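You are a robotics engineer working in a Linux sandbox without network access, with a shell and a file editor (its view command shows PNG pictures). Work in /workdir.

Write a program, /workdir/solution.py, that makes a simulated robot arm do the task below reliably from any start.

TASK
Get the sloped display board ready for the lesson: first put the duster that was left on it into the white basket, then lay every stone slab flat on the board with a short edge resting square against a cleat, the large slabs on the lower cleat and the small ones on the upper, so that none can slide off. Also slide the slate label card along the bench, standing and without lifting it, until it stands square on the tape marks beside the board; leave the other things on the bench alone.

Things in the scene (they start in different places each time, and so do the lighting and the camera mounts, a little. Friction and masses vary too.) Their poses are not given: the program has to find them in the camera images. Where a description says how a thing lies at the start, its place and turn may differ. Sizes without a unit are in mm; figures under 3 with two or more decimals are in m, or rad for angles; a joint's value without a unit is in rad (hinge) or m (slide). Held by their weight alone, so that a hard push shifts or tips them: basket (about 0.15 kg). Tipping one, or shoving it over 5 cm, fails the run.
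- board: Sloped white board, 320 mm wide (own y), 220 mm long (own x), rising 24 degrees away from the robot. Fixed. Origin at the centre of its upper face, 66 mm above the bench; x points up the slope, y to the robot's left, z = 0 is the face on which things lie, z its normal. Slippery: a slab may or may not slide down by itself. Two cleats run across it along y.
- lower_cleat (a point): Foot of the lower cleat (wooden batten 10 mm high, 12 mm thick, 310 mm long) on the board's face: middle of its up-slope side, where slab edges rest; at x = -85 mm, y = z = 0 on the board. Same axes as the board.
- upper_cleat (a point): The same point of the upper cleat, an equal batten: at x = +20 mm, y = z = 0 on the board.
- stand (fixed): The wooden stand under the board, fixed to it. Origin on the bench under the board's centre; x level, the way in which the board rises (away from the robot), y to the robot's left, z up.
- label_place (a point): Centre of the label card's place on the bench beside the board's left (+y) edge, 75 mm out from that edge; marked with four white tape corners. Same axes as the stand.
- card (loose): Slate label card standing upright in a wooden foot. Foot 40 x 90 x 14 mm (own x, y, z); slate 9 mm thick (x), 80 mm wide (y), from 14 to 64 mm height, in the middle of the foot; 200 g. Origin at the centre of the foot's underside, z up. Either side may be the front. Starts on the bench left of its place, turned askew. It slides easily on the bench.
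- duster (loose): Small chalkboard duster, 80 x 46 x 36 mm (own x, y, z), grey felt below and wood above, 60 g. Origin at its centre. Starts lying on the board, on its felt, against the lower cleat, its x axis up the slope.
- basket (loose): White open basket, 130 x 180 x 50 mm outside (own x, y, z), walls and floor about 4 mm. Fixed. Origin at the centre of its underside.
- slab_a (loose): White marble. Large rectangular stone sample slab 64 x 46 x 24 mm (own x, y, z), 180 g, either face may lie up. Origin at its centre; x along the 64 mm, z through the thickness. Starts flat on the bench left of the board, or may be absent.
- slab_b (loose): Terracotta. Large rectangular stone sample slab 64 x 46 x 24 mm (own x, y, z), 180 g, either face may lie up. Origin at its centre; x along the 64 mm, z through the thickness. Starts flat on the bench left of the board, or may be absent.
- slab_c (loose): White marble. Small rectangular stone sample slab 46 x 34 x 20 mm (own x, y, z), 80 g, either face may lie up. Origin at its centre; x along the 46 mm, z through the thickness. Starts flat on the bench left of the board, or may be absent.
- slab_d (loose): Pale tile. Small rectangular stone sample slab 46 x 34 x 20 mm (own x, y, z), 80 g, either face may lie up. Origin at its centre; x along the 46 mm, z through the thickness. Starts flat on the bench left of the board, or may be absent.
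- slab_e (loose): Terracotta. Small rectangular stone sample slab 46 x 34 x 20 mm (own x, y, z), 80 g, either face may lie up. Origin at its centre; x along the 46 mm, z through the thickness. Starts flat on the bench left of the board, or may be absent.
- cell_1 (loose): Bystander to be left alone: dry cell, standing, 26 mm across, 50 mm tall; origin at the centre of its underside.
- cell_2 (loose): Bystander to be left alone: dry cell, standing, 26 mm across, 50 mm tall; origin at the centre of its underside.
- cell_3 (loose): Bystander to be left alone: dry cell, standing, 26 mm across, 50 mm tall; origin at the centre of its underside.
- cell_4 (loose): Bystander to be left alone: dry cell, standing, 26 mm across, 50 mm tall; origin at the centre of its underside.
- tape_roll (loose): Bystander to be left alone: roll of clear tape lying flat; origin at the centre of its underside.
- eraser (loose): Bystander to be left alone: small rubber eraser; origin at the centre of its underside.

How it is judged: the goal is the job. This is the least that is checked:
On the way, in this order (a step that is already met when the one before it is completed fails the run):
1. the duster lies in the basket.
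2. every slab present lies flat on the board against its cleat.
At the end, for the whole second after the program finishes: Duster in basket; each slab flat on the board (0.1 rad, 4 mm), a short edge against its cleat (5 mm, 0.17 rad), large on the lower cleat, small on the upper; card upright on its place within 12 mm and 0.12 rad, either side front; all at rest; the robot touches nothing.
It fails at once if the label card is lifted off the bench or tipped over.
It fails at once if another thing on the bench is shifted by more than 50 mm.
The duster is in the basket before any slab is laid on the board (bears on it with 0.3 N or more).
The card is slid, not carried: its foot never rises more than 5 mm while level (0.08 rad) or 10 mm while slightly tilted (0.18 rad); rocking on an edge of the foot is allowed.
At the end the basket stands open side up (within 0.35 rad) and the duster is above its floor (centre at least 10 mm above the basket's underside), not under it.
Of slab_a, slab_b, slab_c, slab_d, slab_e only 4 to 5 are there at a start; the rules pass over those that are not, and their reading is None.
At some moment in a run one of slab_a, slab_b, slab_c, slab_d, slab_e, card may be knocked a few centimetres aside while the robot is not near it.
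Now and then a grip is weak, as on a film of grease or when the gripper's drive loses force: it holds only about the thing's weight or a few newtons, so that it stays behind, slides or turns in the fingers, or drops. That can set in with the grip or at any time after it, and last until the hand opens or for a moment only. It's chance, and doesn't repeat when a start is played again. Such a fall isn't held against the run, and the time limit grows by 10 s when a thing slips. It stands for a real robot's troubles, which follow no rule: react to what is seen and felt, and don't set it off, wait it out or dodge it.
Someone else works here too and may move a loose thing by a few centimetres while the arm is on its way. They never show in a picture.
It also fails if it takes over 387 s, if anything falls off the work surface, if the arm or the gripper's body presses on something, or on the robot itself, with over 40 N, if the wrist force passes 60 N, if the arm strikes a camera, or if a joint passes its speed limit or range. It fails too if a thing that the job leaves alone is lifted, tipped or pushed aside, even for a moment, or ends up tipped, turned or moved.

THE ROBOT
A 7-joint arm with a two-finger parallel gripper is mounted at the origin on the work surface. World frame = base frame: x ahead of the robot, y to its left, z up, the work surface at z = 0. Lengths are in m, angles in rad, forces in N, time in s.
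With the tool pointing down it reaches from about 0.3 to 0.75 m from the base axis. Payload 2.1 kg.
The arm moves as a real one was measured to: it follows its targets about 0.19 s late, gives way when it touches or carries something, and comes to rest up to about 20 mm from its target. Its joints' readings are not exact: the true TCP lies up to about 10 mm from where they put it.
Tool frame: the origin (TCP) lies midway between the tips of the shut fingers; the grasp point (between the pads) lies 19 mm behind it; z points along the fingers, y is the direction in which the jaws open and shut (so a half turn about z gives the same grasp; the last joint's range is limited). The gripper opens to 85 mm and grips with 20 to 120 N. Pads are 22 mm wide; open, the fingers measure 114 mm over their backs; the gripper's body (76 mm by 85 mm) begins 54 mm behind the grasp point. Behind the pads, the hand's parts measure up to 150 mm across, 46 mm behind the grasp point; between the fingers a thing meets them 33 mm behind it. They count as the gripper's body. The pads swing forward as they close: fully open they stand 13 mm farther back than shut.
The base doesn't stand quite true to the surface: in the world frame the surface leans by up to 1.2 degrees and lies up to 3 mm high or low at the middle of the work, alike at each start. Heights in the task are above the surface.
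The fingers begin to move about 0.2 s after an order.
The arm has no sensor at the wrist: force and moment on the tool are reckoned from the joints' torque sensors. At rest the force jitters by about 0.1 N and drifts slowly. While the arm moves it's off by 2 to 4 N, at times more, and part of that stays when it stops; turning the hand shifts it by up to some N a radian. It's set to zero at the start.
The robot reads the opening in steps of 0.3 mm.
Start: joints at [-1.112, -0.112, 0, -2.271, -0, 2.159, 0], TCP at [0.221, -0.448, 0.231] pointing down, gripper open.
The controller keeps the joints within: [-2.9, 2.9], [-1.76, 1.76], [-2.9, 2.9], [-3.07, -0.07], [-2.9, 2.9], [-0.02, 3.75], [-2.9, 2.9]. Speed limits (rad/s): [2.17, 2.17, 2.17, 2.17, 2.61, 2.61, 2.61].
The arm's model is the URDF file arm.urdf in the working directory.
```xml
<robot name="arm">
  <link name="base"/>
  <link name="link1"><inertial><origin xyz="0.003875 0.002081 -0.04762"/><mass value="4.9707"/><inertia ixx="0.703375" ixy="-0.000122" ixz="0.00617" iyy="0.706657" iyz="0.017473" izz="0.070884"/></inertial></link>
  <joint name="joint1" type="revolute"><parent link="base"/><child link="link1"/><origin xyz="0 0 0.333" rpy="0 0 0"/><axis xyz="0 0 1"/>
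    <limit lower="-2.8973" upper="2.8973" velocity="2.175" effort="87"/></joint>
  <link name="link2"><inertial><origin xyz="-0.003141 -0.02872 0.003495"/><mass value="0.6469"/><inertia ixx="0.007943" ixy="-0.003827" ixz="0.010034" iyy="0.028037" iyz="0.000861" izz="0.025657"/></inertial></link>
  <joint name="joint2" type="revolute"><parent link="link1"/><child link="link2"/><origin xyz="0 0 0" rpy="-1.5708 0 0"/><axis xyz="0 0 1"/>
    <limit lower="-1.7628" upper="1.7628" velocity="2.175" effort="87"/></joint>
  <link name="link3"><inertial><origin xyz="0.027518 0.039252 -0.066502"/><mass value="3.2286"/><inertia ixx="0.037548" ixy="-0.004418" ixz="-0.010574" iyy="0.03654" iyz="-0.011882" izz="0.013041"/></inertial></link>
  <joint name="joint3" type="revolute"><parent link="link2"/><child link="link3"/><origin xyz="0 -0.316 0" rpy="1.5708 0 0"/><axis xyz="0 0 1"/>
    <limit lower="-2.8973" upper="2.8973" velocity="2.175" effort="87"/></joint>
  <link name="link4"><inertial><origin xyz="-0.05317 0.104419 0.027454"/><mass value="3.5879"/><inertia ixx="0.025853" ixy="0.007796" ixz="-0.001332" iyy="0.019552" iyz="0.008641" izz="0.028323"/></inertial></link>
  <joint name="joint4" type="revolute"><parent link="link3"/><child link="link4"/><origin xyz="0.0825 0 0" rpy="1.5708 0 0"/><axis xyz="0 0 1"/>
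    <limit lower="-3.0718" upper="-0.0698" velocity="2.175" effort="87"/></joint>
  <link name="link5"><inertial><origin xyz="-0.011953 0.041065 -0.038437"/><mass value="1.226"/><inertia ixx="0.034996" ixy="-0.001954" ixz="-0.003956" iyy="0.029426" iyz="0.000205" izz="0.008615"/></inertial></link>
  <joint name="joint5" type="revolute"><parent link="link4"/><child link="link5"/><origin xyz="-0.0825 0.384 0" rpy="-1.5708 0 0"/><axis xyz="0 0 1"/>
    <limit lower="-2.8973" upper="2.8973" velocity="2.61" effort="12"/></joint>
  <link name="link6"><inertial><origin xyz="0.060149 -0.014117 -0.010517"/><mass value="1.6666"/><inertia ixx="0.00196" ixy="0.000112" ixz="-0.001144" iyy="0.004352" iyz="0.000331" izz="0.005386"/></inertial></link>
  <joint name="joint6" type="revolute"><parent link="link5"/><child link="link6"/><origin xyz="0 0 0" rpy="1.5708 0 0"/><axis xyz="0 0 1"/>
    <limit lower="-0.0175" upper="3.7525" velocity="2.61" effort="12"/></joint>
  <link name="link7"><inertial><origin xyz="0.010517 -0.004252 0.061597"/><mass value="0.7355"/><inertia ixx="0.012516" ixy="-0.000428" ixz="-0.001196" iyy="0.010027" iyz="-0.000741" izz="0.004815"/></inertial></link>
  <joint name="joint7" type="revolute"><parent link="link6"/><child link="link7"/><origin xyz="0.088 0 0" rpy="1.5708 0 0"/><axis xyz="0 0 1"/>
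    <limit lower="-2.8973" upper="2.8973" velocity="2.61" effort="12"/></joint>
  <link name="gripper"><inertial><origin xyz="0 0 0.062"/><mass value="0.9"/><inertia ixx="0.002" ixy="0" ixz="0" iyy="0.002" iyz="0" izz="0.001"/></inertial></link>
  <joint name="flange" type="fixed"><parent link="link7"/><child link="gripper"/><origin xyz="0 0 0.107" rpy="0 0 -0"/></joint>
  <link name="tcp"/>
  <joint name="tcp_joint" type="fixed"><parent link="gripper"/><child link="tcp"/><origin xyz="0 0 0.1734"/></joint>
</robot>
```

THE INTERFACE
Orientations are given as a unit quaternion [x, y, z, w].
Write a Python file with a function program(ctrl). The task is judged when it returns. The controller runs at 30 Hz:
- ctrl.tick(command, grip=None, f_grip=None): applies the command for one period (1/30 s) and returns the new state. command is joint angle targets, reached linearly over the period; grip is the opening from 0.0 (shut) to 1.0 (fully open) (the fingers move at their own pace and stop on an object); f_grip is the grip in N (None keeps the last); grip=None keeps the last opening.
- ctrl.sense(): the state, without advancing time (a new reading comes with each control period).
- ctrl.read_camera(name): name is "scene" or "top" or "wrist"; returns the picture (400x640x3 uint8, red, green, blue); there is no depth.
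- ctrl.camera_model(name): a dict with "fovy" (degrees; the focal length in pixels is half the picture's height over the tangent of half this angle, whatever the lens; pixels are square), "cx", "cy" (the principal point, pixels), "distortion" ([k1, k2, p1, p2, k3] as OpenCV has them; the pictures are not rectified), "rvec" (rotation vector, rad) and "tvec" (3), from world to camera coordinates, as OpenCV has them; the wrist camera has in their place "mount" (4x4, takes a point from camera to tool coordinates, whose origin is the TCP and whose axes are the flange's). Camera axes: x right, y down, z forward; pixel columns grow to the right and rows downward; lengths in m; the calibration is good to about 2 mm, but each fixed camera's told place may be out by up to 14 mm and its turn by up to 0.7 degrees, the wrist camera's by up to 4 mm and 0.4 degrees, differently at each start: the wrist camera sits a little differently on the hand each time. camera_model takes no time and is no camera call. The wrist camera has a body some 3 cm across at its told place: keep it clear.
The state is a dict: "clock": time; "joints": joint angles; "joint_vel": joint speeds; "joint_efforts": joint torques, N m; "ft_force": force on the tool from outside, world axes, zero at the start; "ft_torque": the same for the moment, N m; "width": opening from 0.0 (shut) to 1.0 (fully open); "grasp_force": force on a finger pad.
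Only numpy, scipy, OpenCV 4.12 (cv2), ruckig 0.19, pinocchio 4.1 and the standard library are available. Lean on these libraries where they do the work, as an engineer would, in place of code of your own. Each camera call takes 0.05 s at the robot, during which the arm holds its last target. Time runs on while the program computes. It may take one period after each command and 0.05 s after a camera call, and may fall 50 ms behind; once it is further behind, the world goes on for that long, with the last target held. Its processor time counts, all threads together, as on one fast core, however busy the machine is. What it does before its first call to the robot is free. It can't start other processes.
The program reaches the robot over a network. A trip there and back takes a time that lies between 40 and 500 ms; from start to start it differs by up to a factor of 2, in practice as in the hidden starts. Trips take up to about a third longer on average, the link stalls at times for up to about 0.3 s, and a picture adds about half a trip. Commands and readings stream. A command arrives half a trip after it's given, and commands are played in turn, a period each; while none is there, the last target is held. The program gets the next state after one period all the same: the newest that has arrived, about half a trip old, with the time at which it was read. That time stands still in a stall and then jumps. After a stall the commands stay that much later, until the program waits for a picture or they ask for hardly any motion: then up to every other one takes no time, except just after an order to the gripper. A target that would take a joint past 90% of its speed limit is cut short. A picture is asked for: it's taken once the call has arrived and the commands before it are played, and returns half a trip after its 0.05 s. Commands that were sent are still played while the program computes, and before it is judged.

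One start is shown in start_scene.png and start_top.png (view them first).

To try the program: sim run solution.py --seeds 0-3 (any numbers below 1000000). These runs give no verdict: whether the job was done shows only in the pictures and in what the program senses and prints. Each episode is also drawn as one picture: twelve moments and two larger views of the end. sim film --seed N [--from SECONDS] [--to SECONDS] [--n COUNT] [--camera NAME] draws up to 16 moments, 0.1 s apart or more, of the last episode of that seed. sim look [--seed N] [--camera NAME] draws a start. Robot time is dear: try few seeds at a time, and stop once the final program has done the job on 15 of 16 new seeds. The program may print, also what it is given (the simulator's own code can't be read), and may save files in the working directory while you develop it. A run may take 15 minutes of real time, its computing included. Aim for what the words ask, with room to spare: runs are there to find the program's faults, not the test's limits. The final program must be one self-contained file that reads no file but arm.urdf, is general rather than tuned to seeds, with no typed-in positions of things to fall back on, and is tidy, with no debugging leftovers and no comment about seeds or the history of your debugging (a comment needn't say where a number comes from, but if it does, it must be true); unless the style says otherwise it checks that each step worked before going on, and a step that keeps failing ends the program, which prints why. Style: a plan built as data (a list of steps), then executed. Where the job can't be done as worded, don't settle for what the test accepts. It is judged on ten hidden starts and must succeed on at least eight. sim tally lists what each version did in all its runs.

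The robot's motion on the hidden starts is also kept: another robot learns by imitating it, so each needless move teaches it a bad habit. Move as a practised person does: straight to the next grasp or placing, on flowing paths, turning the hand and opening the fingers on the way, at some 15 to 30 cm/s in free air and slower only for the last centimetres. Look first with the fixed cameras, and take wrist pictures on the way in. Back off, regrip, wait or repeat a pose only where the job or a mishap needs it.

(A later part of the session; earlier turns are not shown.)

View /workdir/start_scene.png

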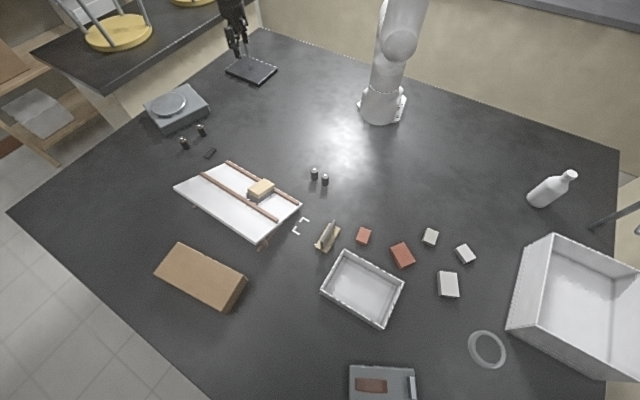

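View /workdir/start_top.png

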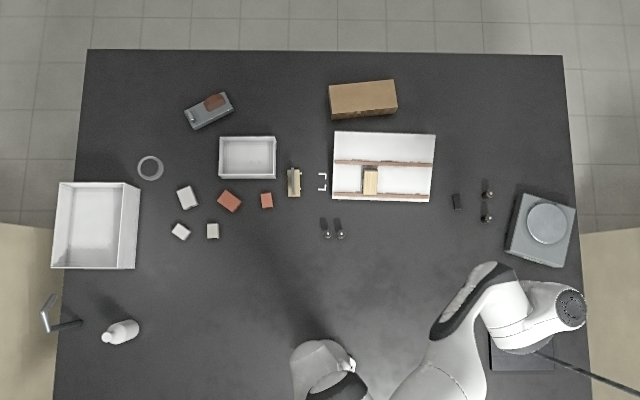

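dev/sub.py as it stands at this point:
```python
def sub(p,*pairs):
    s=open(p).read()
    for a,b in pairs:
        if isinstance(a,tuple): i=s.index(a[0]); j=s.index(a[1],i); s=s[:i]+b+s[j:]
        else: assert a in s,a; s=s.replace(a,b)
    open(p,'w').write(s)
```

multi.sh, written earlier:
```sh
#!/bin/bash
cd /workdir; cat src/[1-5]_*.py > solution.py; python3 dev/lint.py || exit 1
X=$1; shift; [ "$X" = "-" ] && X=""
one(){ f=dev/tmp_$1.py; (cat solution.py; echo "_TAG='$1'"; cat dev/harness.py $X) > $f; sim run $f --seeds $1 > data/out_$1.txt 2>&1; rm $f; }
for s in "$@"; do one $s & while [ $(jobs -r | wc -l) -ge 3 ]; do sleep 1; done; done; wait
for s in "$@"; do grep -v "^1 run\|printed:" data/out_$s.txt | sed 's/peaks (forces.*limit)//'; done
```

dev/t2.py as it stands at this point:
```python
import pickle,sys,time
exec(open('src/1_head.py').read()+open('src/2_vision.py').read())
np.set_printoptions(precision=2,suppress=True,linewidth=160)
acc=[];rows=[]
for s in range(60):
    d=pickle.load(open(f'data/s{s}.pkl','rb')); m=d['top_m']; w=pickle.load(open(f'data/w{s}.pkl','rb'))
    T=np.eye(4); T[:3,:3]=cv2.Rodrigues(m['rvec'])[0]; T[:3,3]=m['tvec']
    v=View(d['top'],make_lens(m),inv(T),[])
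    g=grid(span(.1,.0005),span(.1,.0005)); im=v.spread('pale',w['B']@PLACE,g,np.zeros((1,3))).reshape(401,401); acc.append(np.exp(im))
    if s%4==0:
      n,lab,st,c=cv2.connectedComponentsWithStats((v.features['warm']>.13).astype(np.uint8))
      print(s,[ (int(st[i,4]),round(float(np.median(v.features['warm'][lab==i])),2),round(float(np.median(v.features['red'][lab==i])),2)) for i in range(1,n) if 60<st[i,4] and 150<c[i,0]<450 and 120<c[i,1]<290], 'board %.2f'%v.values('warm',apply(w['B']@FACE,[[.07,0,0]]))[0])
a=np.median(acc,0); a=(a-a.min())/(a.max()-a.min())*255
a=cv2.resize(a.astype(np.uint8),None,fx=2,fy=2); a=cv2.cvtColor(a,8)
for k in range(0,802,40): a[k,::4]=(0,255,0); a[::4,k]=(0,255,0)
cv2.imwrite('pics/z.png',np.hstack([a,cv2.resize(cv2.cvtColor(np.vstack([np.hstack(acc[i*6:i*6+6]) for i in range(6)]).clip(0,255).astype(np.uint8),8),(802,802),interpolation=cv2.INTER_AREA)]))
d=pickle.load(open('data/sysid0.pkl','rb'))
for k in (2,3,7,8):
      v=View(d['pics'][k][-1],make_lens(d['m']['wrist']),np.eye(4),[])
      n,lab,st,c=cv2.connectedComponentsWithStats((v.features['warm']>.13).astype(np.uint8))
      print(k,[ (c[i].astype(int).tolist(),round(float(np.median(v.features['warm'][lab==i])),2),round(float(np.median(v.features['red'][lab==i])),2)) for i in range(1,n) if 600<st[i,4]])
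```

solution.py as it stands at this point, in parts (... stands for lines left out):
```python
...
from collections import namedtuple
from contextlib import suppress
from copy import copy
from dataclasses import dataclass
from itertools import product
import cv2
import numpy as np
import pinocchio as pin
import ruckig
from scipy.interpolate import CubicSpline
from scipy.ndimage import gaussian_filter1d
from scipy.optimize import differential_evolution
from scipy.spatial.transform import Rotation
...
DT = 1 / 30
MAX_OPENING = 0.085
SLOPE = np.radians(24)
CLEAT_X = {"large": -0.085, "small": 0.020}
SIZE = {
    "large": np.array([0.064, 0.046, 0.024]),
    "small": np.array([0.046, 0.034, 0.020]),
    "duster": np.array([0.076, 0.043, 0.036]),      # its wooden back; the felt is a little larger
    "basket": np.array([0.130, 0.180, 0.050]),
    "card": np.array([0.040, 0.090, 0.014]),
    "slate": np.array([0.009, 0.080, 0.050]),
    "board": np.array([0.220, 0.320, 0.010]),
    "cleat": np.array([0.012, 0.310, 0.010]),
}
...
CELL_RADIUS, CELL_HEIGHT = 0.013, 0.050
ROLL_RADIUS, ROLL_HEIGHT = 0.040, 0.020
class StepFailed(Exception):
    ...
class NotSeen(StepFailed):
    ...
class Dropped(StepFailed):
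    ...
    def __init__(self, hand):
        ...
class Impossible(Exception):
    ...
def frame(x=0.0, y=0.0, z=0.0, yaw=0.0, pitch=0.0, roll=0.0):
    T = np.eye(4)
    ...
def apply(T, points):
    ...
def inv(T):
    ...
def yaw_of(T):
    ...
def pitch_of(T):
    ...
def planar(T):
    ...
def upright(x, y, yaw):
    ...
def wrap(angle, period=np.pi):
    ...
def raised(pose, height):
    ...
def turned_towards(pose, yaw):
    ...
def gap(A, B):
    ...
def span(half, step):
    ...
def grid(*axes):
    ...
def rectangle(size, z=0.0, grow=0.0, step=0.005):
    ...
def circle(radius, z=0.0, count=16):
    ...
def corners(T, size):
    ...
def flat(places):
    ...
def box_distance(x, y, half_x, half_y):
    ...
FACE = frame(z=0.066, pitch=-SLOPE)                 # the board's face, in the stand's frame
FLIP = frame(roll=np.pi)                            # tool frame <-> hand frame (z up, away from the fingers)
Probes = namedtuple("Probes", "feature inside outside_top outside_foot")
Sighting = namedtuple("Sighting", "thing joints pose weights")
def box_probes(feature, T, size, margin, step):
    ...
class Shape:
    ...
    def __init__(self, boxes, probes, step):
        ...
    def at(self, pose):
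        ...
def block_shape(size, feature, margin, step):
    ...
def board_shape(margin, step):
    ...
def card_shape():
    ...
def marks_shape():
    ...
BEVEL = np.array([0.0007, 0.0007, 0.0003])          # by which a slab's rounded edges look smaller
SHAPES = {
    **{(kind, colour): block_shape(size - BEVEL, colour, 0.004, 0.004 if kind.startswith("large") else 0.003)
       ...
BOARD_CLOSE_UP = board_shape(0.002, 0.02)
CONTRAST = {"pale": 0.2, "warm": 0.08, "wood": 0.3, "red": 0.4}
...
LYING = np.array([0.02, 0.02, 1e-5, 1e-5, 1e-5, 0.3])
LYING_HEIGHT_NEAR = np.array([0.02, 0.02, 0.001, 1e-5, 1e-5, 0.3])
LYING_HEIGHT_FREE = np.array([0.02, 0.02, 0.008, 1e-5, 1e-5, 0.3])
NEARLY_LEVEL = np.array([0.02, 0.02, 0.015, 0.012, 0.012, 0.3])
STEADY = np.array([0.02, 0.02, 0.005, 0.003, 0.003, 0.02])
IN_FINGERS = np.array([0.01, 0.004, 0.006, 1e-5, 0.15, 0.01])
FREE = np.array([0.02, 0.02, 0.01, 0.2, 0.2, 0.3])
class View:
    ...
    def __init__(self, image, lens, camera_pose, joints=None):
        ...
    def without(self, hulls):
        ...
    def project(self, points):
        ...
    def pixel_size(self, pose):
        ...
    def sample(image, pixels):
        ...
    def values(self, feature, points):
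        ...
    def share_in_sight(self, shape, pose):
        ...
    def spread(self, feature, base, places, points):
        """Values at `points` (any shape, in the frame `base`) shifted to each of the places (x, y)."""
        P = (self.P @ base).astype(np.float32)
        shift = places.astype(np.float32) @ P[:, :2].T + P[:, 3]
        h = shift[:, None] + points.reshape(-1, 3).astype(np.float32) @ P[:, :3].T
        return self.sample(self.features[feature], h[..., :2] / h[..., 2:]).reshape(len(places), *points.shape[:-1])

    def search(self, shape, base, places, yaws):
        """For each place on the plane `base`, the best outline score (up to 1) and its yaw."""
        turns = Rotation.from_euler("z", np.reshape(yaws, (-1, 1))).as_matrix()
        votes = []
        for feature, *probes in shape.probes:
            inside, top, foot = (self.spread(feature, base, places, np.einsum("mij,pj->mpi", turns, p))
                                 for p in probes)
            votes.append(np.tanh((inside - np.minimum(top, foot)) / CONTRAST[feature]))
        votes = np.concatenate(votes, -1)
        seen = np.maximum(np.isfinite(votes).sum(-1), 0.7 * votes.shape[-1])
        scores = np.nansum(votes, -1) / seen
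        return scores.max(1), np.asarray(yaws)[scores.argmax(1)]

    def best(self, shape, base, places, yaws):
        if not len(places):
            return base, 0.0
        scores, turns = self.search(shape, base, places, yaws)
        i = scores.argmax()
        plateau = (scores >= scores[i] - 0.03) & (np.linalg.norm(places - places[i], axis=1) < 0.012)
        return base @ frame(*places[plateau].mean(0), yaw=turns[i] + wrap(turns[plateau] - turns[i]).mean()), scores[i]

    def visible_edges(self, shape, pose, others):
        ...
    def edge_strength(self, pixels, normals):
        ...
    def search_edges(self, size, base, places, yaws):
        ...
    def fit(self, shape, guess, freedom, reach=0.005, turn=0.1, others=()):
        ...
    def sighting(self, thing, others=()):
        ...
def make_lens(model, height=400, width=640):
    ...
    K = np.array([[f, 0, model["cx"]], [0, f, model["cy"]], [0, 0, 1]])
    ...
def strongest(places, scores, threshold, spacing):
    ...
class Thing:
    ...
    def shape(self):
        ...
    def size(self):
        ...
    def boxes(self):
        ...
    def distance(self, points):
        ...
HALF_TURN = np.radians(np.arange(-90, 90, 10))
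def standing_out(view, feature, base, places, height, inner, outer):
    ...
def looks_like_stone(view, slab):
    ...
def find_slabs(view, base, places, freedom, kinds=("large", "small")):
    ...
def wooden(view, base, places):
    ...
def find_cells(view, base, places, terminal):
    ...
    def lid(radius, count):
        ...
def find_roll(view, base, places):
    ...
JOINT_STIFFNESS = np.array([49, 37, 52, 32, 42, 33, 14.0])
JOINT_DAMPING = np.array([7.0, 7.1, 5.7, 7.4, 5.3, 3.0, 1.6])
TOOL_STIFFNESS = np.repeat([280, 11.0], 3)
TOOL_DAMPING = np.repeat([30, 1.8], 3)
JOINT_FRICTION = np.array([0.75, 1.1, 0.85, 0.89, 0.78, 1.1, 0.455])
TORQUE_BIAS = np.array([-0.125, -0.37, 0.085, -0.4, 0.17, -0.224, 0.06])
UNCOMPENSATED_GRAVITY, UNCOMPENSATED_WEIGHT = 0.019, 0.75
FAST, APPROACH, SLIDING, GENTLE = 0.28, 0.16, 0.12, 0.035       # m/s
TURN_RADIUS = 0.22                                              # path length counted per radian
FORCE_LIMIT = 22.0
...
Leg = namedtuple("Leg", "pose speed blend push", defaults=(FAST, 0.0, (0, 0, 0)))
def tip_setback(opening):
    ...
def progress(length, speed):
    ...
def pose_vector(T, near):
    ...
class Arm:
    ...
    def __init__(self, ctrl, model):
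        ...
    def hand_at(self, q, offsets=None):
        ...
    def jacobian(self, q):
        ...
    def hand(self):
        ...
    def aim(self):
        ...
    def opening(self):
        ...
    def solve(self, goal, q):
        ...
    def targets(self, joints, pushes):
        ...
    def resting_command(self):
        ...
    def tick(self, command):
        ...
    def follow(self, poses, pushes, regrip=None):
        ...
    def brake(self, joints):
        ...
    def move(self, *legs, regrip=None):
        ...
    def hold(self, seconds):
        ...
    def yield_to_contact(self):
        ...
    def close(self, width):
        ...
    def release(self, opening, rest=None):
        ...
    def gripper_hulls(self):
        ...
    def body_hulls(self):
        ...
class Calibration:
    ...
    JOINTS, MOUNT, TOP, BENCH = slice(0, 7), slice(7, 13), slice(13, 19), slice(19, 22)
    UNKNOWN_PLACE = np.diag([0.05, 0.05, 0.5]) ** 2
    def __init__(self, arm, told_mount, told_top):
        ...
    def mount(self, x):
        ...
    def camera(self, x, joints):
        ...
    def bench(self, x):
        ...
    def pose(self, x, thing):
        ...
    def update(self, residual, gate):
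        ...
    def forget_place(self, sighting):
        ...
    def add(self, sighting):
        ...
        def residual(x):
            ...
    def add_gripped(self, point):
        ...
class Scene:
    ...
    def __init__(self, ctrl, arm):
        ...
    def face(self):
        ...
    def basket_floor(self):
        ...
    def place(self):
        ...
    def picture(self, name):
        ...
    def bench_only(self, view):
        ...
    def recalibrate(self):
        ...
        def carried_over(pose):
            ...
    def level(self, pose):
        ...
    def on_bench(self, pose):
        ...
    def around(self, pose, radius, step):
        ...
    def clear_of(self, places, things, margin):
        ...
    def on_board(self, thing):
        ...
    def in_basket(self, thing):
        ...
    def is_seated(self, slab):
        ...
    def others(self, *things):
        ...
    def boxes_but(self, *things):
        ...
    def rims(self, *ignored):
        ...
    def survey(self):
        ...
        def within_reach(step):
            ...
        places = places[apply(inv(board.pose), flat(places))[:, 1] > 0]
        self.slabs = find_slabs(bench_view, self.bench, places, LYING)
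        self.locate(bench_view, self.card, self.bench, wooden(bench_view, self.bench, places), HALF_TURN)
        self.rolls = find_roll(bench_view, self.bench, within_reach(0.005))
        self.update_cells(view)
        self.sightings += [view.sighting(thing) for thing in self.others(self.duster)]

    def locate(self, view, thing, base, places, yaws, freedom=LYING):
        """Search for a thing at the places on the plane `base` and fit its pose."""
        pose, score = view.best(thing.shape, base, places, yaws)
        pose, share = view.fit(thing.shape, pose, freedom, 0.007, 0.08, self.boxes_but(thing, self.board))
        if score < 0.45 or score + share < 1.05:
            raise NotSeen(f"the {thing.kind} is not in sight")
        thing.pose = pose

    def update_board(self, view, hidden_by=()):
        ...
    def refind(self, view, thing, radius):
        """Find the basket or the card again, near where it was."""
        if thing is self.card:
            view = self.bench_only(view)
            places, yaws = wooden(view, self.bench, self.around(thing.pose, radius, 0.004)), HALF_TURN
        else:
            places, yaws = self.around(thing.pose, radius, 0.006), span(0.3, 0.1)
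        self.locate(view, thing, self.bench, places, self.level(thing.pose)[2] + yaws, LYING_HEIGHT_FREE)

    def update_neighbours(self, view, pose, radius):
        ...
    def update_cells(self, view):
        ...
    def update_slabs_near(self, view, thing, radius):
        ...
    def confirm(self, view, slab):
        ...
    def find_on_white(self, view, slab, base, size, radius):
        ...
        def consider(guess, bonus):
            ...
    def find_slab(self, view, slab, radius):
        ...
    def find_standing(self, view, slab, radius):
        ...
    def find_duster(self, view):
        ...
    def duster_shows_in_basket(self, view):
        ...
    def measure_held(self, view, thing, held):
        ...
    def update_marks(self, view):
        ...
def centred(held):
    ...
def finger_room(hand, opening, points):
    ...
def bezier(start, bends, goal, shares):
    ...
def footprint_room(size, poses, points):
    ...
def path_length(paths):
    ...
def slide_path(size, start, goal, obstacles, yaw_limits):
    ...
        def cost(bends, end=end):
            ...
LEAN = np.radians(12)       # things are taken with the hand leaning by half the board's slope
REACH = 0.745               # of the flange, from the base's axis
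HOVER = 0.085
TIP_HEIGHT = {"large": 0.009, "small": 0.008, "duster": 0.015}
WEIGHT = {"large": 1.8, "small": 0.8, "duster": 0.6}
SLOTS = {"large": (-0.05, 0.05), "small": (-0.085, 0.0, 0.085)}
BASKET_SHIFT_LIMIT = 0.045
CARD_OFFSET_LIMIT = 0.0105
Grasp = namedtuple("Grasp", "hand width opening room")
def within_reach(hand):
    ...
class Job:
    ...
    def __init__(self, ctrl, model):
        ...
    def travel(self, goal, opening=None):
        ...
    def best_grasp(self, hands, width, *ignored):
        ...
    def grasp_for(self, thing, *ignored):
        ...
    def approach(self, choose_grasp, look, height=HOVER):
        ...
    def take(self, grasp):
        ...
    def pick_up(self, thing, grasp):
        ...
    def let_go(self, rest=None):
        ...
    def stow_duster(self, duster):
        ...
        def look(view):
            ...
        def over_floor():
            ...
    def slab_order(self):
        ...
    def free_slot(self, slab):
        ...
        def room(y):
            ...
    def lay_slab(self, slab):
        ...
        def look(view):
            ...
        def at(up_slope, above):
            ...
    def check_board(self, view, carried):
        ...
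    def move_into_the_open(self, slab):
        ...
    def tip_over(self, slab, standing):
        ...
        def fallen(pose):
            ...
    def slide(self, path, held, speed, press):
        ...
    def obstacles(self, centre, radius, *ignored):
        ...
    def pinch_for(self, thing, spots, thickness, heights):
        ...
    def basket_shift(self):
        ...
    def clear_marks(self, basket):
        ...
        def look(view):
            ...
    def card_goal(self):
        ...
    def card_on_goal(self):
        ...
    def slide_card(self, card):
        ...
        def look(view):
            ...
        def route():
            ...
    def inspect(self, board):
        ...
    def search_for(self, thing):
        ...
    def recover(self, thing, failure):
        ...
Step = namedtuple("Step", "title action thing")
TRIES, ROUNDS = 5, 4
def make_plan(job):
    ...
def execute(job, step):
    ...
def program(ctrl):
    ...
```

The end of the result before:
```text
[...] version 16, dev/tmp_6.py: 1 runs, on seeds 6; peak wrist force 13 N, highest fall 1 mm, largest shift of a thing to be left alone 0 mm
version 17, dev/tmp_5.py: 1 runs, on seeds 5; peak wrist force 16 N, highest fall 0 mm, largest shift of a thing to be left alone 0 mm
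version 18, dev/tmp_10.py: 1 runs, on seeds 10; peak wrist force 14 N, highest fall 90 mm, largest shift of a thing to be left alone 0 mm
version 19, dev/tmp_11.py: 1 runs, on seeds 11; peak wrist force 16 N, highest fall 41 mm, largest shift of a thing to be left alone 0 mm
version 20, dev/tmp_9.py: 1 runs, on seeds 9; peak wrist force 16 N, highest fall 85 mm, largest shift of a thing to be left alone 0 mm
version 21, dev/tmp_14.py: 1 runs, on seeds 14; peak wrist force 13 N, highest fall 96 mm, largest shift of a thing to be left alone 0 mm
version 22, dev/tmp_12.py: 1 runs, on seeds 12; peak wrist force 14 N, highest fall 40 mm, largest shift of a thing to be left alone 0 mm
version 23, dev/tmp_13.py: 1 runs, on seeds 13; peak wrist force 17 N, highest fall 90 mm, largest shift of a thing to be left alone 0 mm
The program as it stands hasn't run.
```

```bash
cd /workdir; cat dev/harness.py; cat dev/ends.py; time dev/multi.sh - 18 27 46 41 58 50
```

```text

# ======== development harness (not part of the solution)
import pickle as _pk, traceback as _tb, builtins as _b
_F=open('/workdir/data/run_%s.pkl'%_TAG,'wb',buffering=0); _N=[0,0]
def _w(k,v): _F.write(_pk.dumps((k,v)))
def print(*a): _w('ev','%.1f '%_N[1]+' '.join(map(str,a))); _b.print('%.1f'%_N[1],*a)
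_program=program
_tick=Arm.tick
def _t(self,c):
    _tick(self,c); _N[1]=self.state['clock']; _w('ticks',(self.q,self.command,self.state,self.grip))
Arm.tick=_t
_pic=Scene.picture
def _p(self,n,**k):
    v=_pic(self,n,**k); v.idx=_N[0]; _N[0]+=1; _N[2:]=[self]
    _w('pics',dict(n=n,rgb=v.rgb,P=v.P,K=v.K,eye=v.eye,state=self.arm.state,mask=np.isnan(v.features['light']),hand=self.arm.hand,aim=self.arm.aim,
      things=[(t.kind,t.colour,t.pose.copy()) for t in self.others()],cells=list(self.cells),bench=self.bench.copy(),marks=self.marks,rolls=list(self.rolls),x=self.calibration.x.copy(),joints=v.joints))
    return v
Scene.picture=_p
_fit=View.fit
def _f(self,shape,guess,freedom,*a,**k):
    r=_fit(self,shape,guess,freedom,*a,**k)
    key=[k_ for k_,s_ in SHAPES.items() if s_ is shape][0]
    _w('fits',(self.idx,key,guess,r[0],r[1],k.get('others',a[2] if len(a)>2 else ()))); return r
View.fit=_f
_close=Arm.close
def _c(self,w):
    a=self.aim; _close(self,w); h=self.hand; _w('ev','close %.0f: hand-aim %s w %.1f'%(w*1e3,np.round((inv(a)@h)[:3,3]*1e3,1),self.opening*1e3))
Arm.close=_c
_mh=Scene.measure_held
def _m(self,view,thing,held):
    r=_mh(self,view,thing,held); d=inv(held)@r
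    (print if np.linalg.norm(d[:3,3])>.004 or abs(pitch_of(d))>.1 else lambda *a:None)('  held changed',thing.kind,np.round(d[:3,3]*1e3,1),round(pitch_of(d),2))
    return r
Scene.measure_held=_m
def program(ctrl):
    try: _program(ctrl)
    except Exception: print(_tb.format_exc()[-1200:])
    _w('end',[ctrl.read_camera(n) for n in ('top','scene','wrist')])
import sys; tags=sys.argv[1:]; exec(open('/workdir/dev/show.py').read().split("if __name__")[0])
ims=[]
for t in tags:
    L=load(t); p=L['pics'][-1]; im=(L['end'][0][2] if L['end'] else p['rgb'])[20:300,:,::-1].copy(); cv2.putText(im,t,(5,20),0,.7,(0,255,0),2); ims.append(im)
ims+=[ims[0]*0]*(-len(ims)%3)
cv2.imwrite('/workdir/pics/e.png',np.vstack([np.hstack(ims[i:i+3]) for i in range(0,len(ims),3)]))
seed 18: ran (14.06 s, 0.55 s of it while the program computed)
  : {'wrist_N': 6.98, 'joint_speed': 0.31}; upsets: ['slab_c knocked at 7.5 s', 'basket was moved 35 mm at 7.6 s']
    8.3 Trying to put the duster into the basket: the basket is not in sight.
    9.1 Trying to put the duster into the basket: the basket is not in sight.
    9.8 Trying to put the duster into the basket: the basket is not in sight.
    10.6 Trying to put the duster into the basket: the basket is not in sight.
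    11.2 Trying to put the duster into the basket: the basket is not in sight.
    11.2 Stopped: could not put the duster into the basket in 5 tries.
seed 18 drawn, picture: /workdir/pics/film_88_18.png
seed 27: ran (70.98 s, 0.73 s of it while the program computed)
  : {'wrist_N': 12.26, 'joint_speed': 0.5}; upsets: ['basket was moved 32 mm at 3.5 s']
    66.5 Stopped: the basket covers the tape marks, and it may not be moved far enough to free them.
seed 27 drawn, picture: /workdir/pics/film_87_27.png
seed 46: ran (77.14 s, 1.23 s of it while the program computed)
  : {'wrist_N': 12.9, 'joint_speed': 0.57}; upsets: ['slab_d knocked at 58.9 s']
    63.5 The basket stood on the tape marks; slid it 32 mm aside.
    73.5   slabs (-0.2 -3 0.00) (-0.4 49 -0.00) (-0.3 -89 -0.01) (-0.6 -52 0.00)
    73.5   card [-0.6  1.  -1.4] 0.0005170948599402259
    73.5 The board is ready.
seed 46 drawn, picture: /workdir/pics/film_86_46.png
seed 41: ran (86.39 s, 0.95 s of it while the program computed)
  : {'wrist_N': 13.78, 'joint_speed': 0.54}; upsets: ['basket was moved 15 mm at 7.6 s']
    82.5   slabs (-0.6 50 0.00) (-0.5 83 0.01) (-0.4 -1 -0.01) (-0.4 -49 -0.00) (0.0 -86 0.00)
    82.5   card [ 4.1 -1.9 -0.6] 0.03463007966129705
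    82.5 The board is ready.
seed 41 drawn, picture: /workdir/pics/film_89_41.png
seed 58: ran (76.38 s, 0.82 s of it while the program computed)
  : {'wrist_N': 16.25, 'joint_speed': 0.57}; upsets: ['basket was moved 17 mm at 7.1 s']
    71.8 Stopped: something that has to stay where it is stands on the tape marks.
seed 58 drawn, picture: /workdir/pics/film_90_58.png
seed 50: ran (84.13 s, 1.91 s of it while the program computed)
  : {'wrist_N': 20.48, 'joint_speed': 0.57}
    38.6 Trying to lay a small pale slab: it slipped out of the fingers.
    79.5   slabs (-0.2 -86 -0.01) (-0.2 -51 0.00) (-0.3 50 0.00) (0.1 -0 -0.00)
    79.5   card [1.4 1.  0.1] -0.002974953159142313
    79.5 The board is ready.
seed 50 drawn, picture: /workdir/pics/film_91_50.png

real	2m21.088s
user	0m1.268s
sys	0m0.207s
```

```bash
cd /workdir; cat dev/show.py; python3 dev/show.py 18; sim tally | tail -8
```

View /workdir/pics/v0.png

```text
import pickle,sys; sys.path[:0]=['/workdir','/workdir/dev']
from solution import *; from plot import plot; import kin
np.set_printoptions(precision=1,suppress=True,linewidth=170)
def load(tag):
    L=dict(ticks=[],pics=[],fits=[],ev=[],end=[]); f=open(f'/workdir/data/run_{tag}.pkl','rb')
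    while True:
        try: k,v=pickle.load(f)
        except Exception: break
        L[k].append(v)
    L['cells']=L['pics'][-1]['cells']; return L
L=load(sys.argv[1])
def mk(p):
    v=View.__new__(View); I=np.mgrid[:400,:640].astype(np.float32)
    Tc=inv(np.vstack([inv(p['K'])@p['P'],[0,0,0,1]])); v.__init__(p['rgb'],(p['K'],(I[1],I[0])),Tc,p.get('joints'))
    v.features={k:np.where(p['mask'],np.float32(np.nan),x) for k,x in v.features.items()}; return v
if __name__=='__main__':
  sel=eval(sys.argv[2]) if len(sys.argv)>2 else range(len(L['pics'])); f=1 if len(sel)>4 else 1.5; ims=[]
  for i in sel:
    p=L['pics'][i]; v=mk(p); im=p['rgb'][:,:,::-1].copy(); cs,_=cv2.findContours(p['mask'].astype(np.uint8),cv2.RETR_LIST,cv2.CHAIN_APPROX_NONE); cv2.drawContours(im,cs,-1,(120,60,0),1)
    im=cv2.resize(im,None,fx=f,fy=f,interpolation=cv2.INTER_CUBIC); txt=''
    for idx,key,g,pose,sh,oth in L['fits']:
        if idx!=i: continue
        px,_,_=v.visible_edges(SHAPES[key],pose,oth); d=inv(g)@pose; txt+=f' {key[0]}:{sh:.2f}{d[:3,3]*1e3}p{pin.rpy.matrixToRpy(d[:3,:3])[1]:.2f}'
        for q in px: cv2.circle(im,tuple((((q+.5)*f-.5)*8).astype(int)),5,(0,255,0) if sh>.5 else (0,0,255),-1,cv2.LINE_AA,3)
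    nxt=L['pics'][i+1]['cells'] if i+1<len(L['pics']) else L['cells']
    for c in nxt:
        for q in v.project(apply(c,circle(.013,.05))): cv2.circle(im,tuple((np.clip(q,-99,9999)*f).astype(int)),1,(0,255,255),-1)
    print(i,'%.1f'%p['state']['clock'],'err',(p['hand']-p['aim'])[:3,3]*1e3,txt)
    cv2.putText(im,'%d t=%.1f'%(i,p['state']['clock']),(5,20),0,.6,(0,255,0),2); ims.append(im)
  n=3 if f==1 else 2; ims+=[ims[0]*0]*(-len(ims)%n)
  for k in range(0,len(ims),12): cv2.imwrite(f'/workdir/pics/v{k//12}.png',np.vstack([np.hstack(ims[i:i+n]) for i in range(k,min(k+12,len(ims)),n)]))
  T=L['ticks']; t=np.array([x[2]['clock'] for x in T]); P=np.array([kin.fk(x[2]['joints'])[:3,3] for x in T]); R=np.array([kin.fk(x[0])[:3,3] for x in T])
  sp=[np.linalg.norm(kin.jac(x[2]['joints'])[:3]@x[2]['joint_vel']) for x in T]
  plot('/workdir/pics/p.png',[('p',t,np.c_[P,R]),('speed',t,sp),('q',t,[x[2]['joints'] for x in T]),('F',t,[x[2]['ft_force'] for x in T]),('w',t,[[x[2]['width']*85,x[2]['grasp_force']] for x in T])])
  print('calib',L['pics'][-1]['x'][:22]*1e3)
0 0.3 err [ 0. -0.  0.]  board:0.91[-2.7 -1.1 -0. ]p-0.00 basket:0.98[ 0.6 -0.3 -0. ]p0.00 duster:0.88[1.8 3.  0. ]p-0.00 duster:0.88[1.8 3.  0. ]p-0.00 small:0.99[ 0.4 -1.4  0. ]p0.00 small:1.00[ 1.1 -1.3  0. ]p-0.00 large:0.95[-2.4  0.7  0. ]p-0.00 small:0.97[-3.2  0.3  0. ]p-0.00 large:0.86[ 0.3 -1.6  0. ]p-0.00 small:0.58[-0.9  9.1  0. ]p-0.00 large:0.53[6.3 6.3 0. ]p-0.00 small:0.49[ 1.9  0.7 -0. ]p-0.00 card:0.73[-0.6 -0.6  0. ]p0.00
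1 4.0 err [-0.2  0.9 -2.7]  board:0.88[ 0.8  0.3 -2. ]p-0.01 duster:0.98[2.  0.4 0. ]p-0.00 duster:0.98[2.  0.4 0. ]p-0.00
2 8.8 err [ 1.7 -0.2 -0.2]  duster:0.82[-1.2  0.8 -0.2]p-0.00 basket:0.16[5.6 4.4 0.6]p0.00
3 9.5 err [ 0.6  0.5 -0.2]  duster:0.97[ 0.   0.2 -0.2]p-0.00 basket:0.27[-5.4  3.1  0.7]p0.00
4 10.2 err [ 0.6  0.6 -0.4]  duster:0.97[-0.   0.1 -0.2]p-0.00 basket:0.27[8.6 0.3 1.1]p0.00
5 10.9 err [ 0.6  0.7 -0.7]  duster:0.97[ 0.   0.1 -0.2]p-0.00 basket:0.19[-6.   3.9 -0.3]p-0.00
6 11.6 err [ 0.6  0.7 -0.9]  duster:0.94[ 0.   0.1 -0.2]p-0.00 basket:0.17[ 8.   1.5 -0.3]p-0.00
calib [ 0.9  1.   0.9 -1.7 12.1 -3.2 16.4 -0.2 -0.3 -0.   0.1 -0.9  1.   6.1 -1.6 -0.7  1.1  5.  -2.2  0.  -0.8  2.6]
version 23, dev/tmp_13.py: 1 runs, on seeds 13; peak wrist force 17 N, highest fall 90 mm, largest shift of a thing to be left alone 0 mm
version 24, dev/tmp_18.py: 1 runs, on seeds 18; peak wrist force 7 N, highest fall 0 mm, largest shift of a thing to be left alone 0 mm
version 25, dev/tmp_27.py: 1 runs, on seeds 27; peak wrist force 12 N, highest fall 0 mm, largest shift of a thing to be left alone 0 mm
version 26, dev/tmp_46.py: 1 runs, on seeds 46; peak wrist force 13 N, highest fall 0 mm, largest shift of a thing to be left alone 0 mm
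version 27, dev/tmp_41.py: 1 runs, on seeds 41; peak wrist force 14 N, highest fall 0 mm, largest shift of a thing to be left alone 0 mm
version 28, dev/tmp_58.py: 1 runs, on seeds 58; peak wrist force 16 N, highest fall 0 mm, largest shift of a thing to be left alone 0 mm
version 29, dev/tmp_50.py: 1 runs, on seeds 50; peak wrist force 20 N, highest fall 17 mm, largest shift of a thing to be left alone 0 mm
The program as it stands hasn't run.
```

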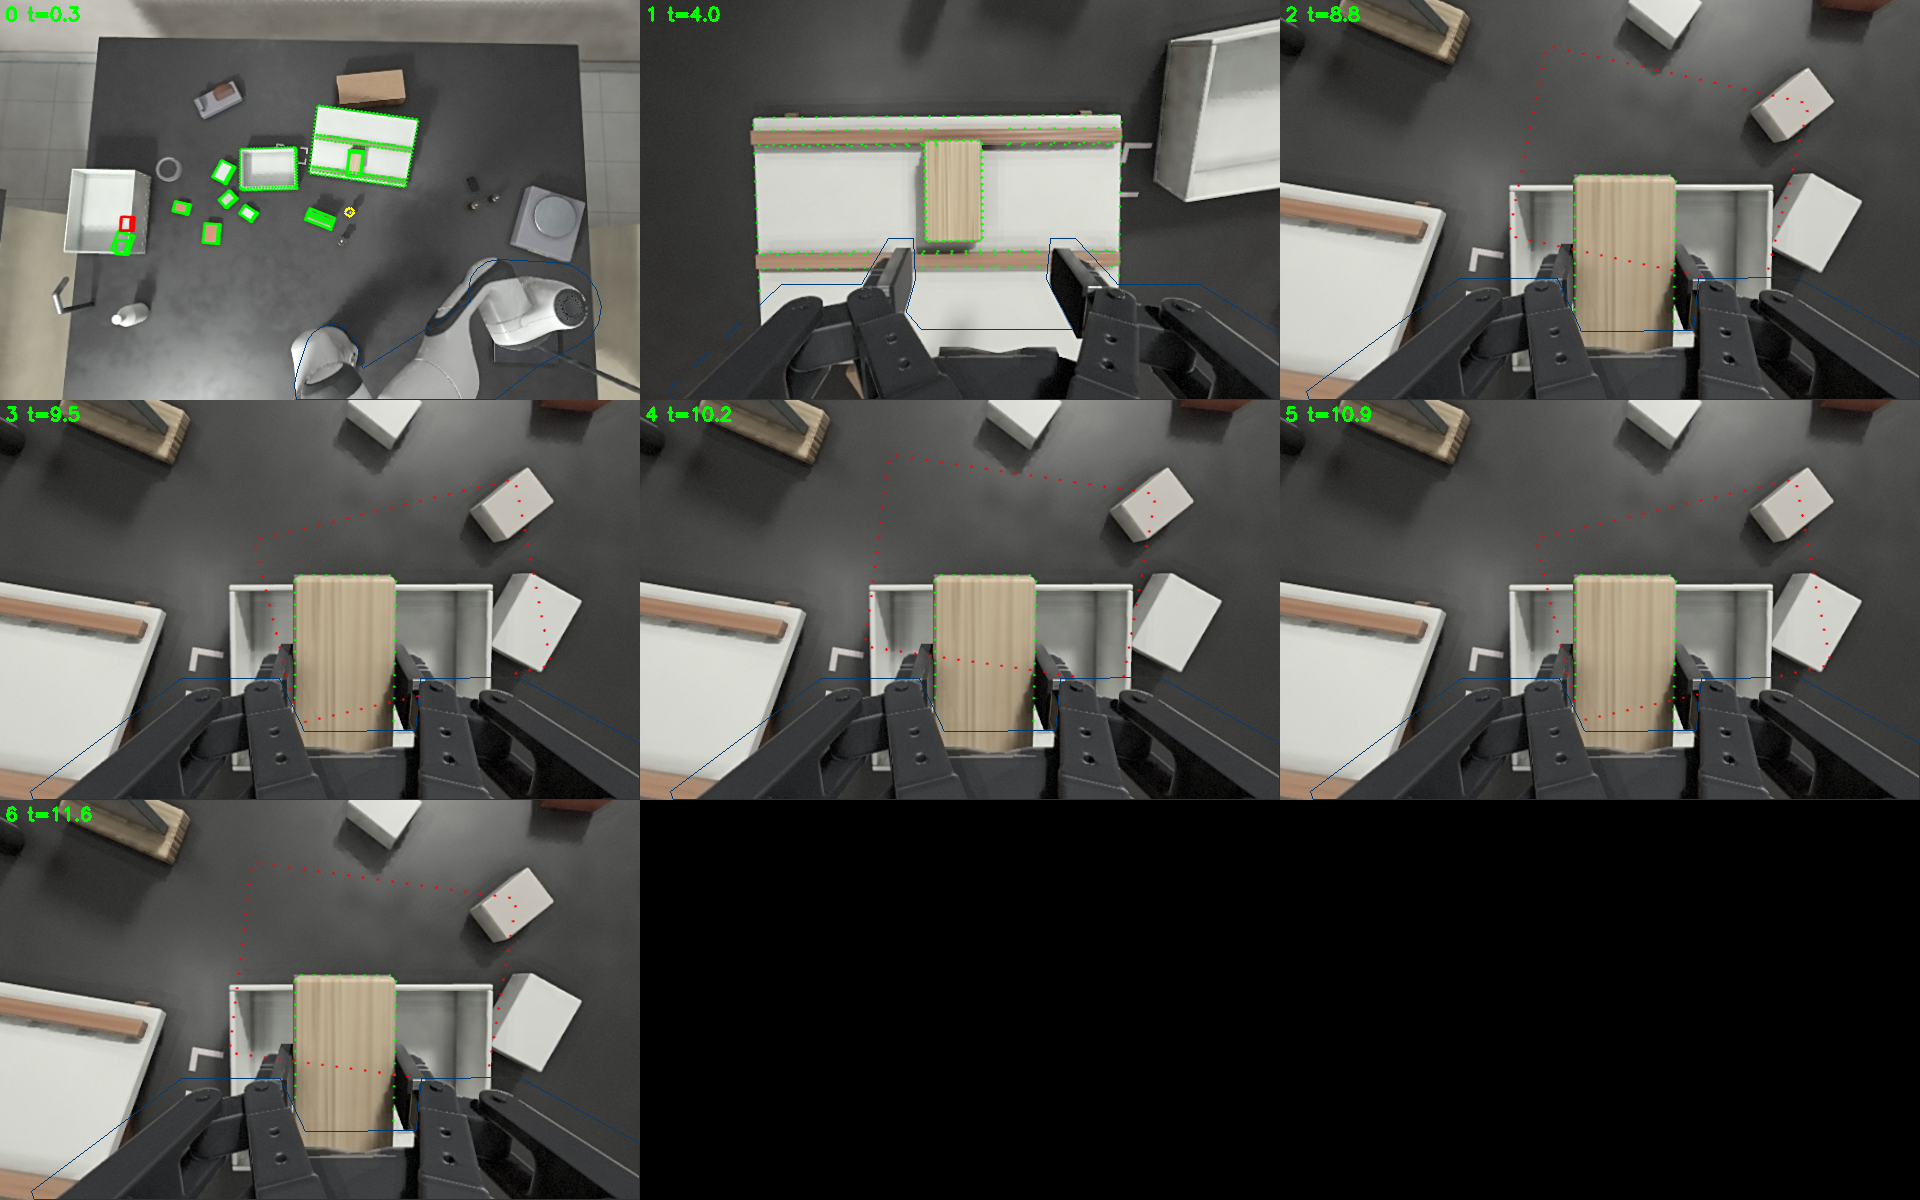

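```bash
cd /workdir; cat > dev/blk.py <<'E'
import sys; tags=sys.argv[1:]; exec(open('/workdir/dev/show.py').read().split("if __name__")[0])
ims=[]
for t in tags:
    L=load(t); p=L['pics'][-1]; T={k:pose for k,c,pose in p['things']}
    place=T['board']@p['marks']; print(t,'basket',planar(inv(place)@T['basket'])*[1e3,1e3,57],'cells',[planar(inv(place)@c)[:2]*1e3 for c in p['cells']],'marks',p['marks'][:2,3]*1e3)
    v=mk(L['pics'][0]); c=v.project(place[:3,3]).astype(int)
    for im in (L['pics'][0]['rgb'],L['end'][0][0]):
        ims.append(cv2.resize(im[c[1]-70:c[1]+70,c[0]-100:c[0]+100,::-1],None,fx=4,fy=4,interpolation=cv2.INTER_CUBIC))
cv2.imwrite('/workdir/pics/e.png',np.vstack([np.hstack(ims[i:i+2]) for i in range(0,len(ims),2)]))
E
python3 dev/blk.py 27 58 41
```

View /workdir/pics/e.png

```text
27 basket [29.9 66.4 -0.9] cells [array([-272.3, -150.8])] marks [-40.5 235. ]
58 basket [191.3  96.6   2.3] cells [array([-21.2,  41.5]), array([-97.8, -22.7])] marks [-40. 235.]
41 basket [174.   40.2  -1.3] cells [array([-32.5, -22.8]), array([-140.9,  -47.9])] marks [-40.7 233.6]
```

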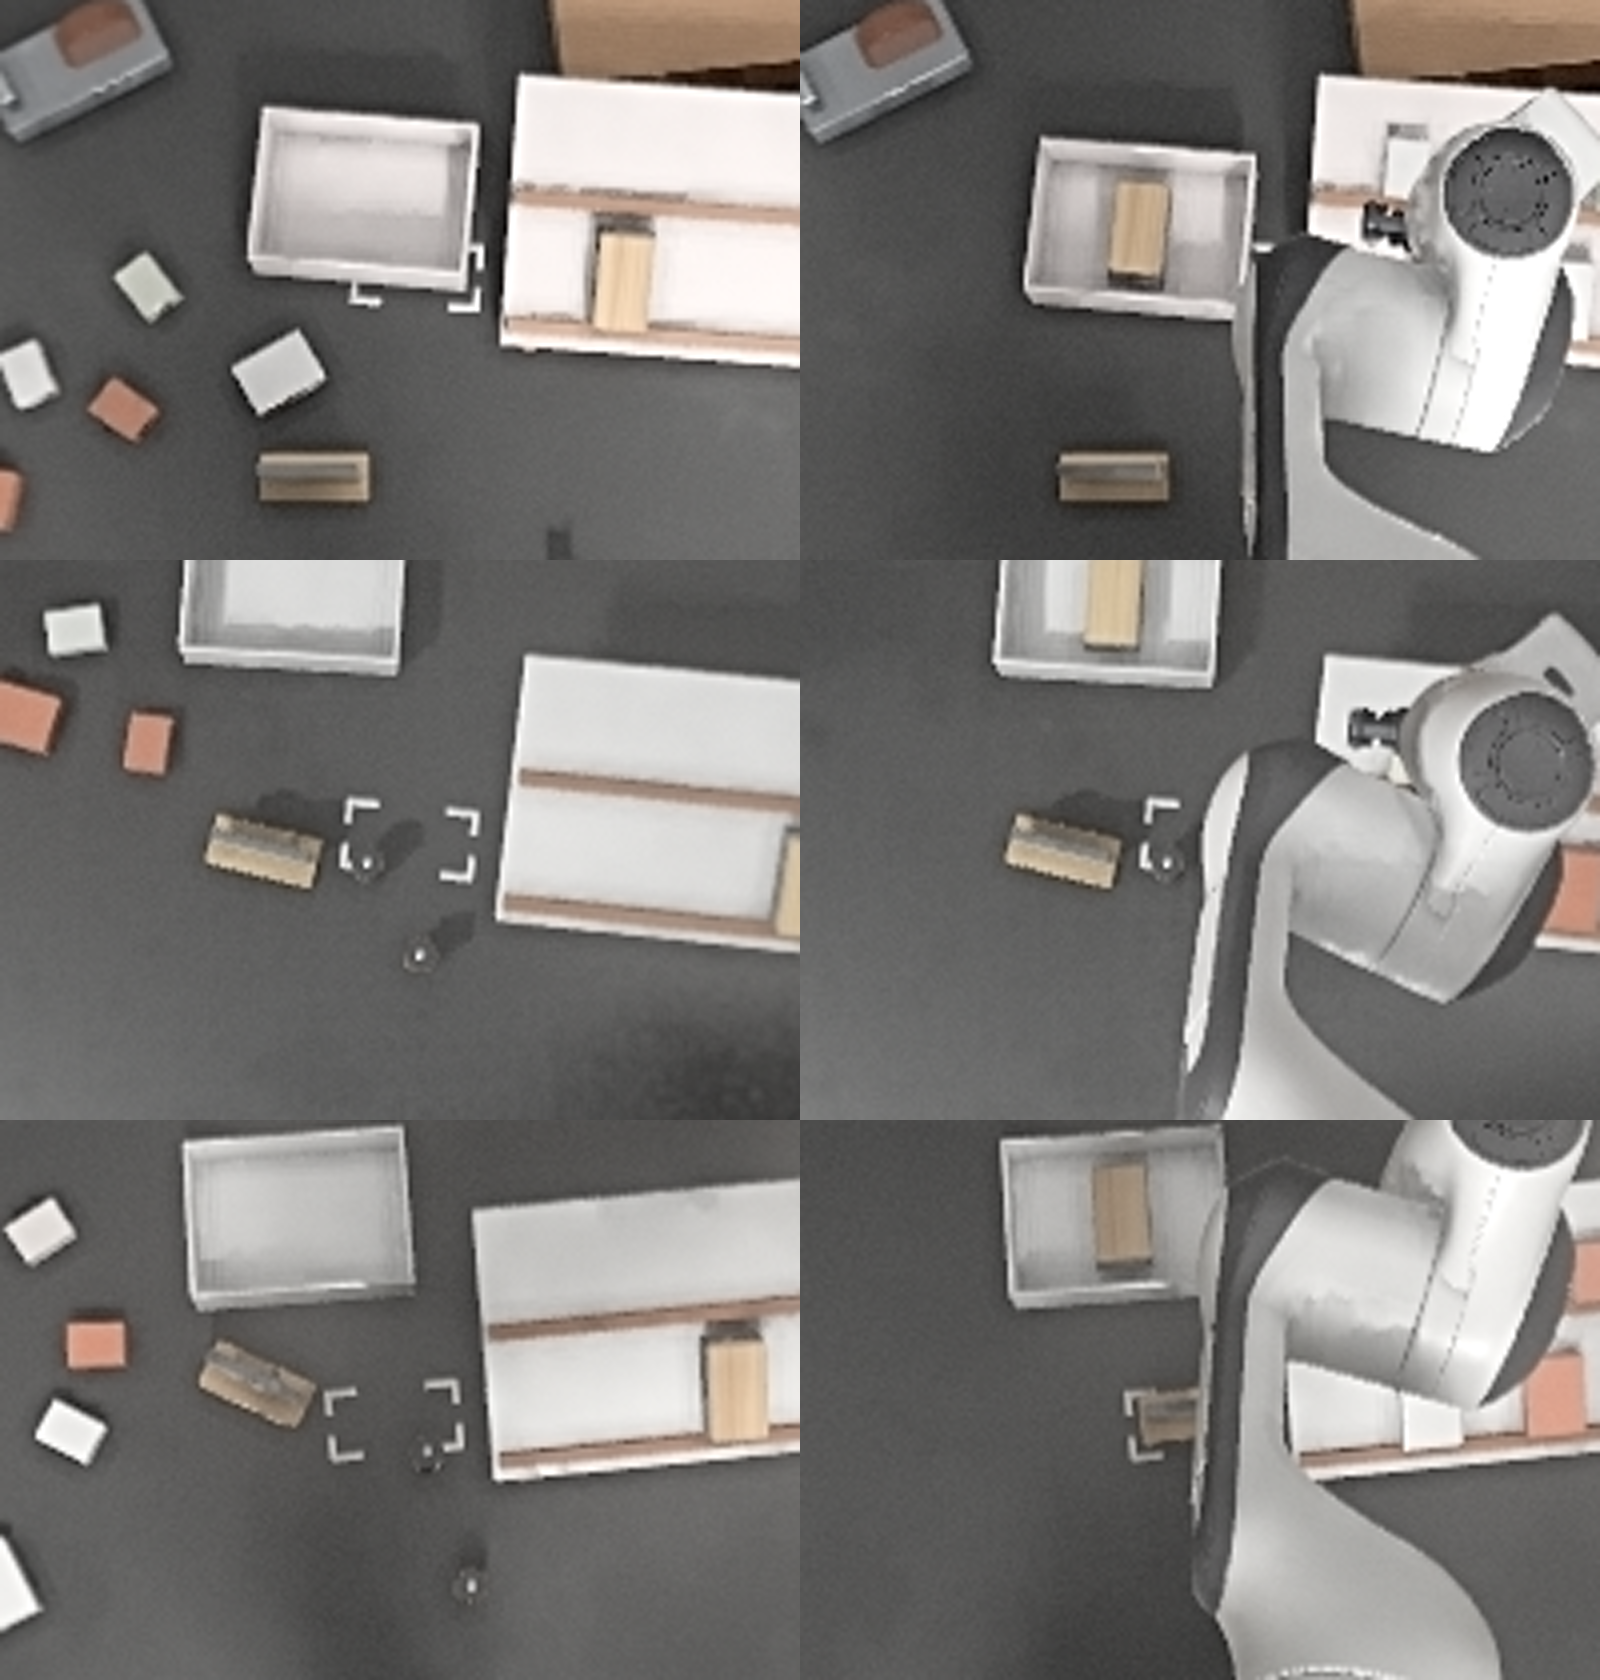

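```bash
cd /workdir; cat > /tmp/e.py <<'E'
import sys; sys.path.insert(0,'dev')
from sub import sub
sub('src/2_vision.py',
('''    def search(self, shape, base, places, yaws):
        """For each place on the plane `base`, the best outline score (up to 1) and its yaw."""''',
'''    def search(self, shape, base, places, yaws, in_sight=0.7):
        """For each place on the plane `base`, the best outline score (up to 1) and its yaw.
        An outline of which less than the share `in_sight` shows is marked down."""'''),
("0.7 * votes.shape[-1])","in_sight * votes.shape[-1])"),
("def best(self, shape, base, places, yaws):","def best(self, shape, base, places, yaws, in_sight=0.7):"),
("self.search(shape, base, places, yaws)\n        i =","self.search(shape, base, places, yaws, in_sight)\n        i ="))
sub('src/4_scene.py',
("yaws, freedom=LYING):","yaws, freedom=LYING, in_sight=0.7):"),
("pose, score = view.best(thing.shape, base, places, yaws)","pose, score = view.best(thing.shape, base, places, yaws, in_sight)"),
('''            places, yaws = wooden(view, self.bench, self.around(thing.pose, radius, 0.004)), HALF_TURN
        else:
            places, yaws = self.around(thing.pose, radius, 0.006), span(0.3, 0.1)
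        self.locate(view, thing, self.bench, places, self.level(thing.pose)[2] + yaws, freedom)''',
'''            places, yaws, in_sight = wooden(view, self.bench, self.around(thing.pose, radius, 0.004)), HALF_TURN, 0.7
        else:
            places, yaws, in_sight = self.around(thing.pose, radius, 0.005), span(0.3, 0.06), 0.3
        self.locate(view, thing, self.bench, places, self.level(thing.pose)[2] + yaws, freedom, in_sight)'''))
E
python3 /tmp/e.py; cat src/[1-5]_*.py > solution.py
cat > dev/bk.py <<'E'
import sys,glob,time; sys.argv=['','18']; exec(open('/workdir/dev/show.py').read().split("if __name__")[0])
rng=np.random.default_rng(0)
for t in [1,2,4,5,6,8,9,12,13,14,18,27,41,46,50,58]:
    L=load(t)
    i=[f[0] for f in L['fits'] if f[1][0]=='basket' and f[0]>0][0]; p=L['pics'][i]
    dp=[f[3] for f in L['fits'] if f[1][0]=='duster' and f[0]==i][0]
    sc=Scene.__new__(Scene); sc.bench=p['bench']; th=[Thing(*x) for x in p['things']]; sc.board,sc.basket,sc.duster,sc.card=th[:4]; sc.slabs=th[4:]
    v=mk(p).without([corners(*b) for b in sc.duster.shape.at(dp)]); p0=sc.basket.pose; out=[]
    for k in range(8):
        sc.basket.pose=p0@frame(*(rng.uniform(-.012,.012,2) if k else (0,0)),yaw=rng.uniform(-.1,.1)); t0=time.time()
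        try: sc.refind(v,sc.basket,.06); out.append(planar(inv(p0)@sc.basket.pose)*[1e3,1e3,57])
        except NotSeen: out.append([np.nan]*3)
    s=v.best(sc.basket.shape,sc.bench,sc.around(sc.basket.pose,.01,.005),sc.level(sc.basket.pose)[2]+span(.06,.06),.3)[1]
    print(t,np.mean(out,0),np.ptp(out,axis=0),'seen %.2f score %.2f share %.2f'%(v.share_in_sight(sc.basket.shape,sc.basket.pose),s,v.fit(sc.basket.shape,sc.basket.pose,LYING_HEIGHT_FREE)[1]),'%.3f'%(time.time()-t0))
E
python3 dev/bk.py
```

```text
1 [ 0.5 -2.4  0.6] [0.4 1.4 0. ] seen 0.62 score 0.98 share 1.00 0.018
2 [18.3 -8.9  0.1] [0. 0. 0.] seen 0.53 score 1.00 share 1.00 0.018
4 [-0.   3.5  0.1] [0.6 3.5 0. ] seen 0.59 score 0.99 share 1.00 0.018
5 [1.5 0.  0.2] [0.2 1.5 0. ] seen 0.59 score 1.00 share 0.97 0.018
6 [ 6.1 -6.  -0.2] [0. 0. 0.] seen 0.59 score 1.00 share 1.00 0.017
8 [12.8 13.  -0.2] [0. 0. 0.] seen 0.53 score 0.99 share 1.00 0.017
9 [-18.  -13.7  -0.2] [0.8 1.8 0. ] seen 0.69 score 0.98 share 0.95 0.018
12 [ 1.2 -0.4  0.3] [0.2 1.3 0. ] seen 0.59 score 0.99 share 0.95 0.018
13 [-19.3 -27.3  -0.1] [0. 0. 0.] seen 0.66 score 0.99 share 0.98 0.019
14 [ 4.  -3.4 -0.4] [0.4 1.5 0.1] seen 0.59 score 0.98 share 1.00 0.019
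18 [31.6 18.2 -0. ] [0. 0. 0.] seen 0.34 score 0.98 share 1.00 0.019
27 [-26.4  20.8   0. ] [0.8 2.2 0. ] seen 0.88 score 1.00 share 0.98 0.019
41 [  4.2 -20.9   0.2] [0.  3.5 0. ] seen 0.62 score 0.97 share 1.00 0.019
46 [3.3 2.7 0.4] [0. 0. 0.] seen 0.62 score 0.97 share 1.00 0.018
50 [ 5.3 -4.5 -0.2] [0. 0. 0.] seen 0.59 score 0.99 share 1.00 0.017
58 [ -2.1 -14.7  -0.2] [0.  0.  0.1] seen 0.62 score 0.98 share 0.97 0.019
```

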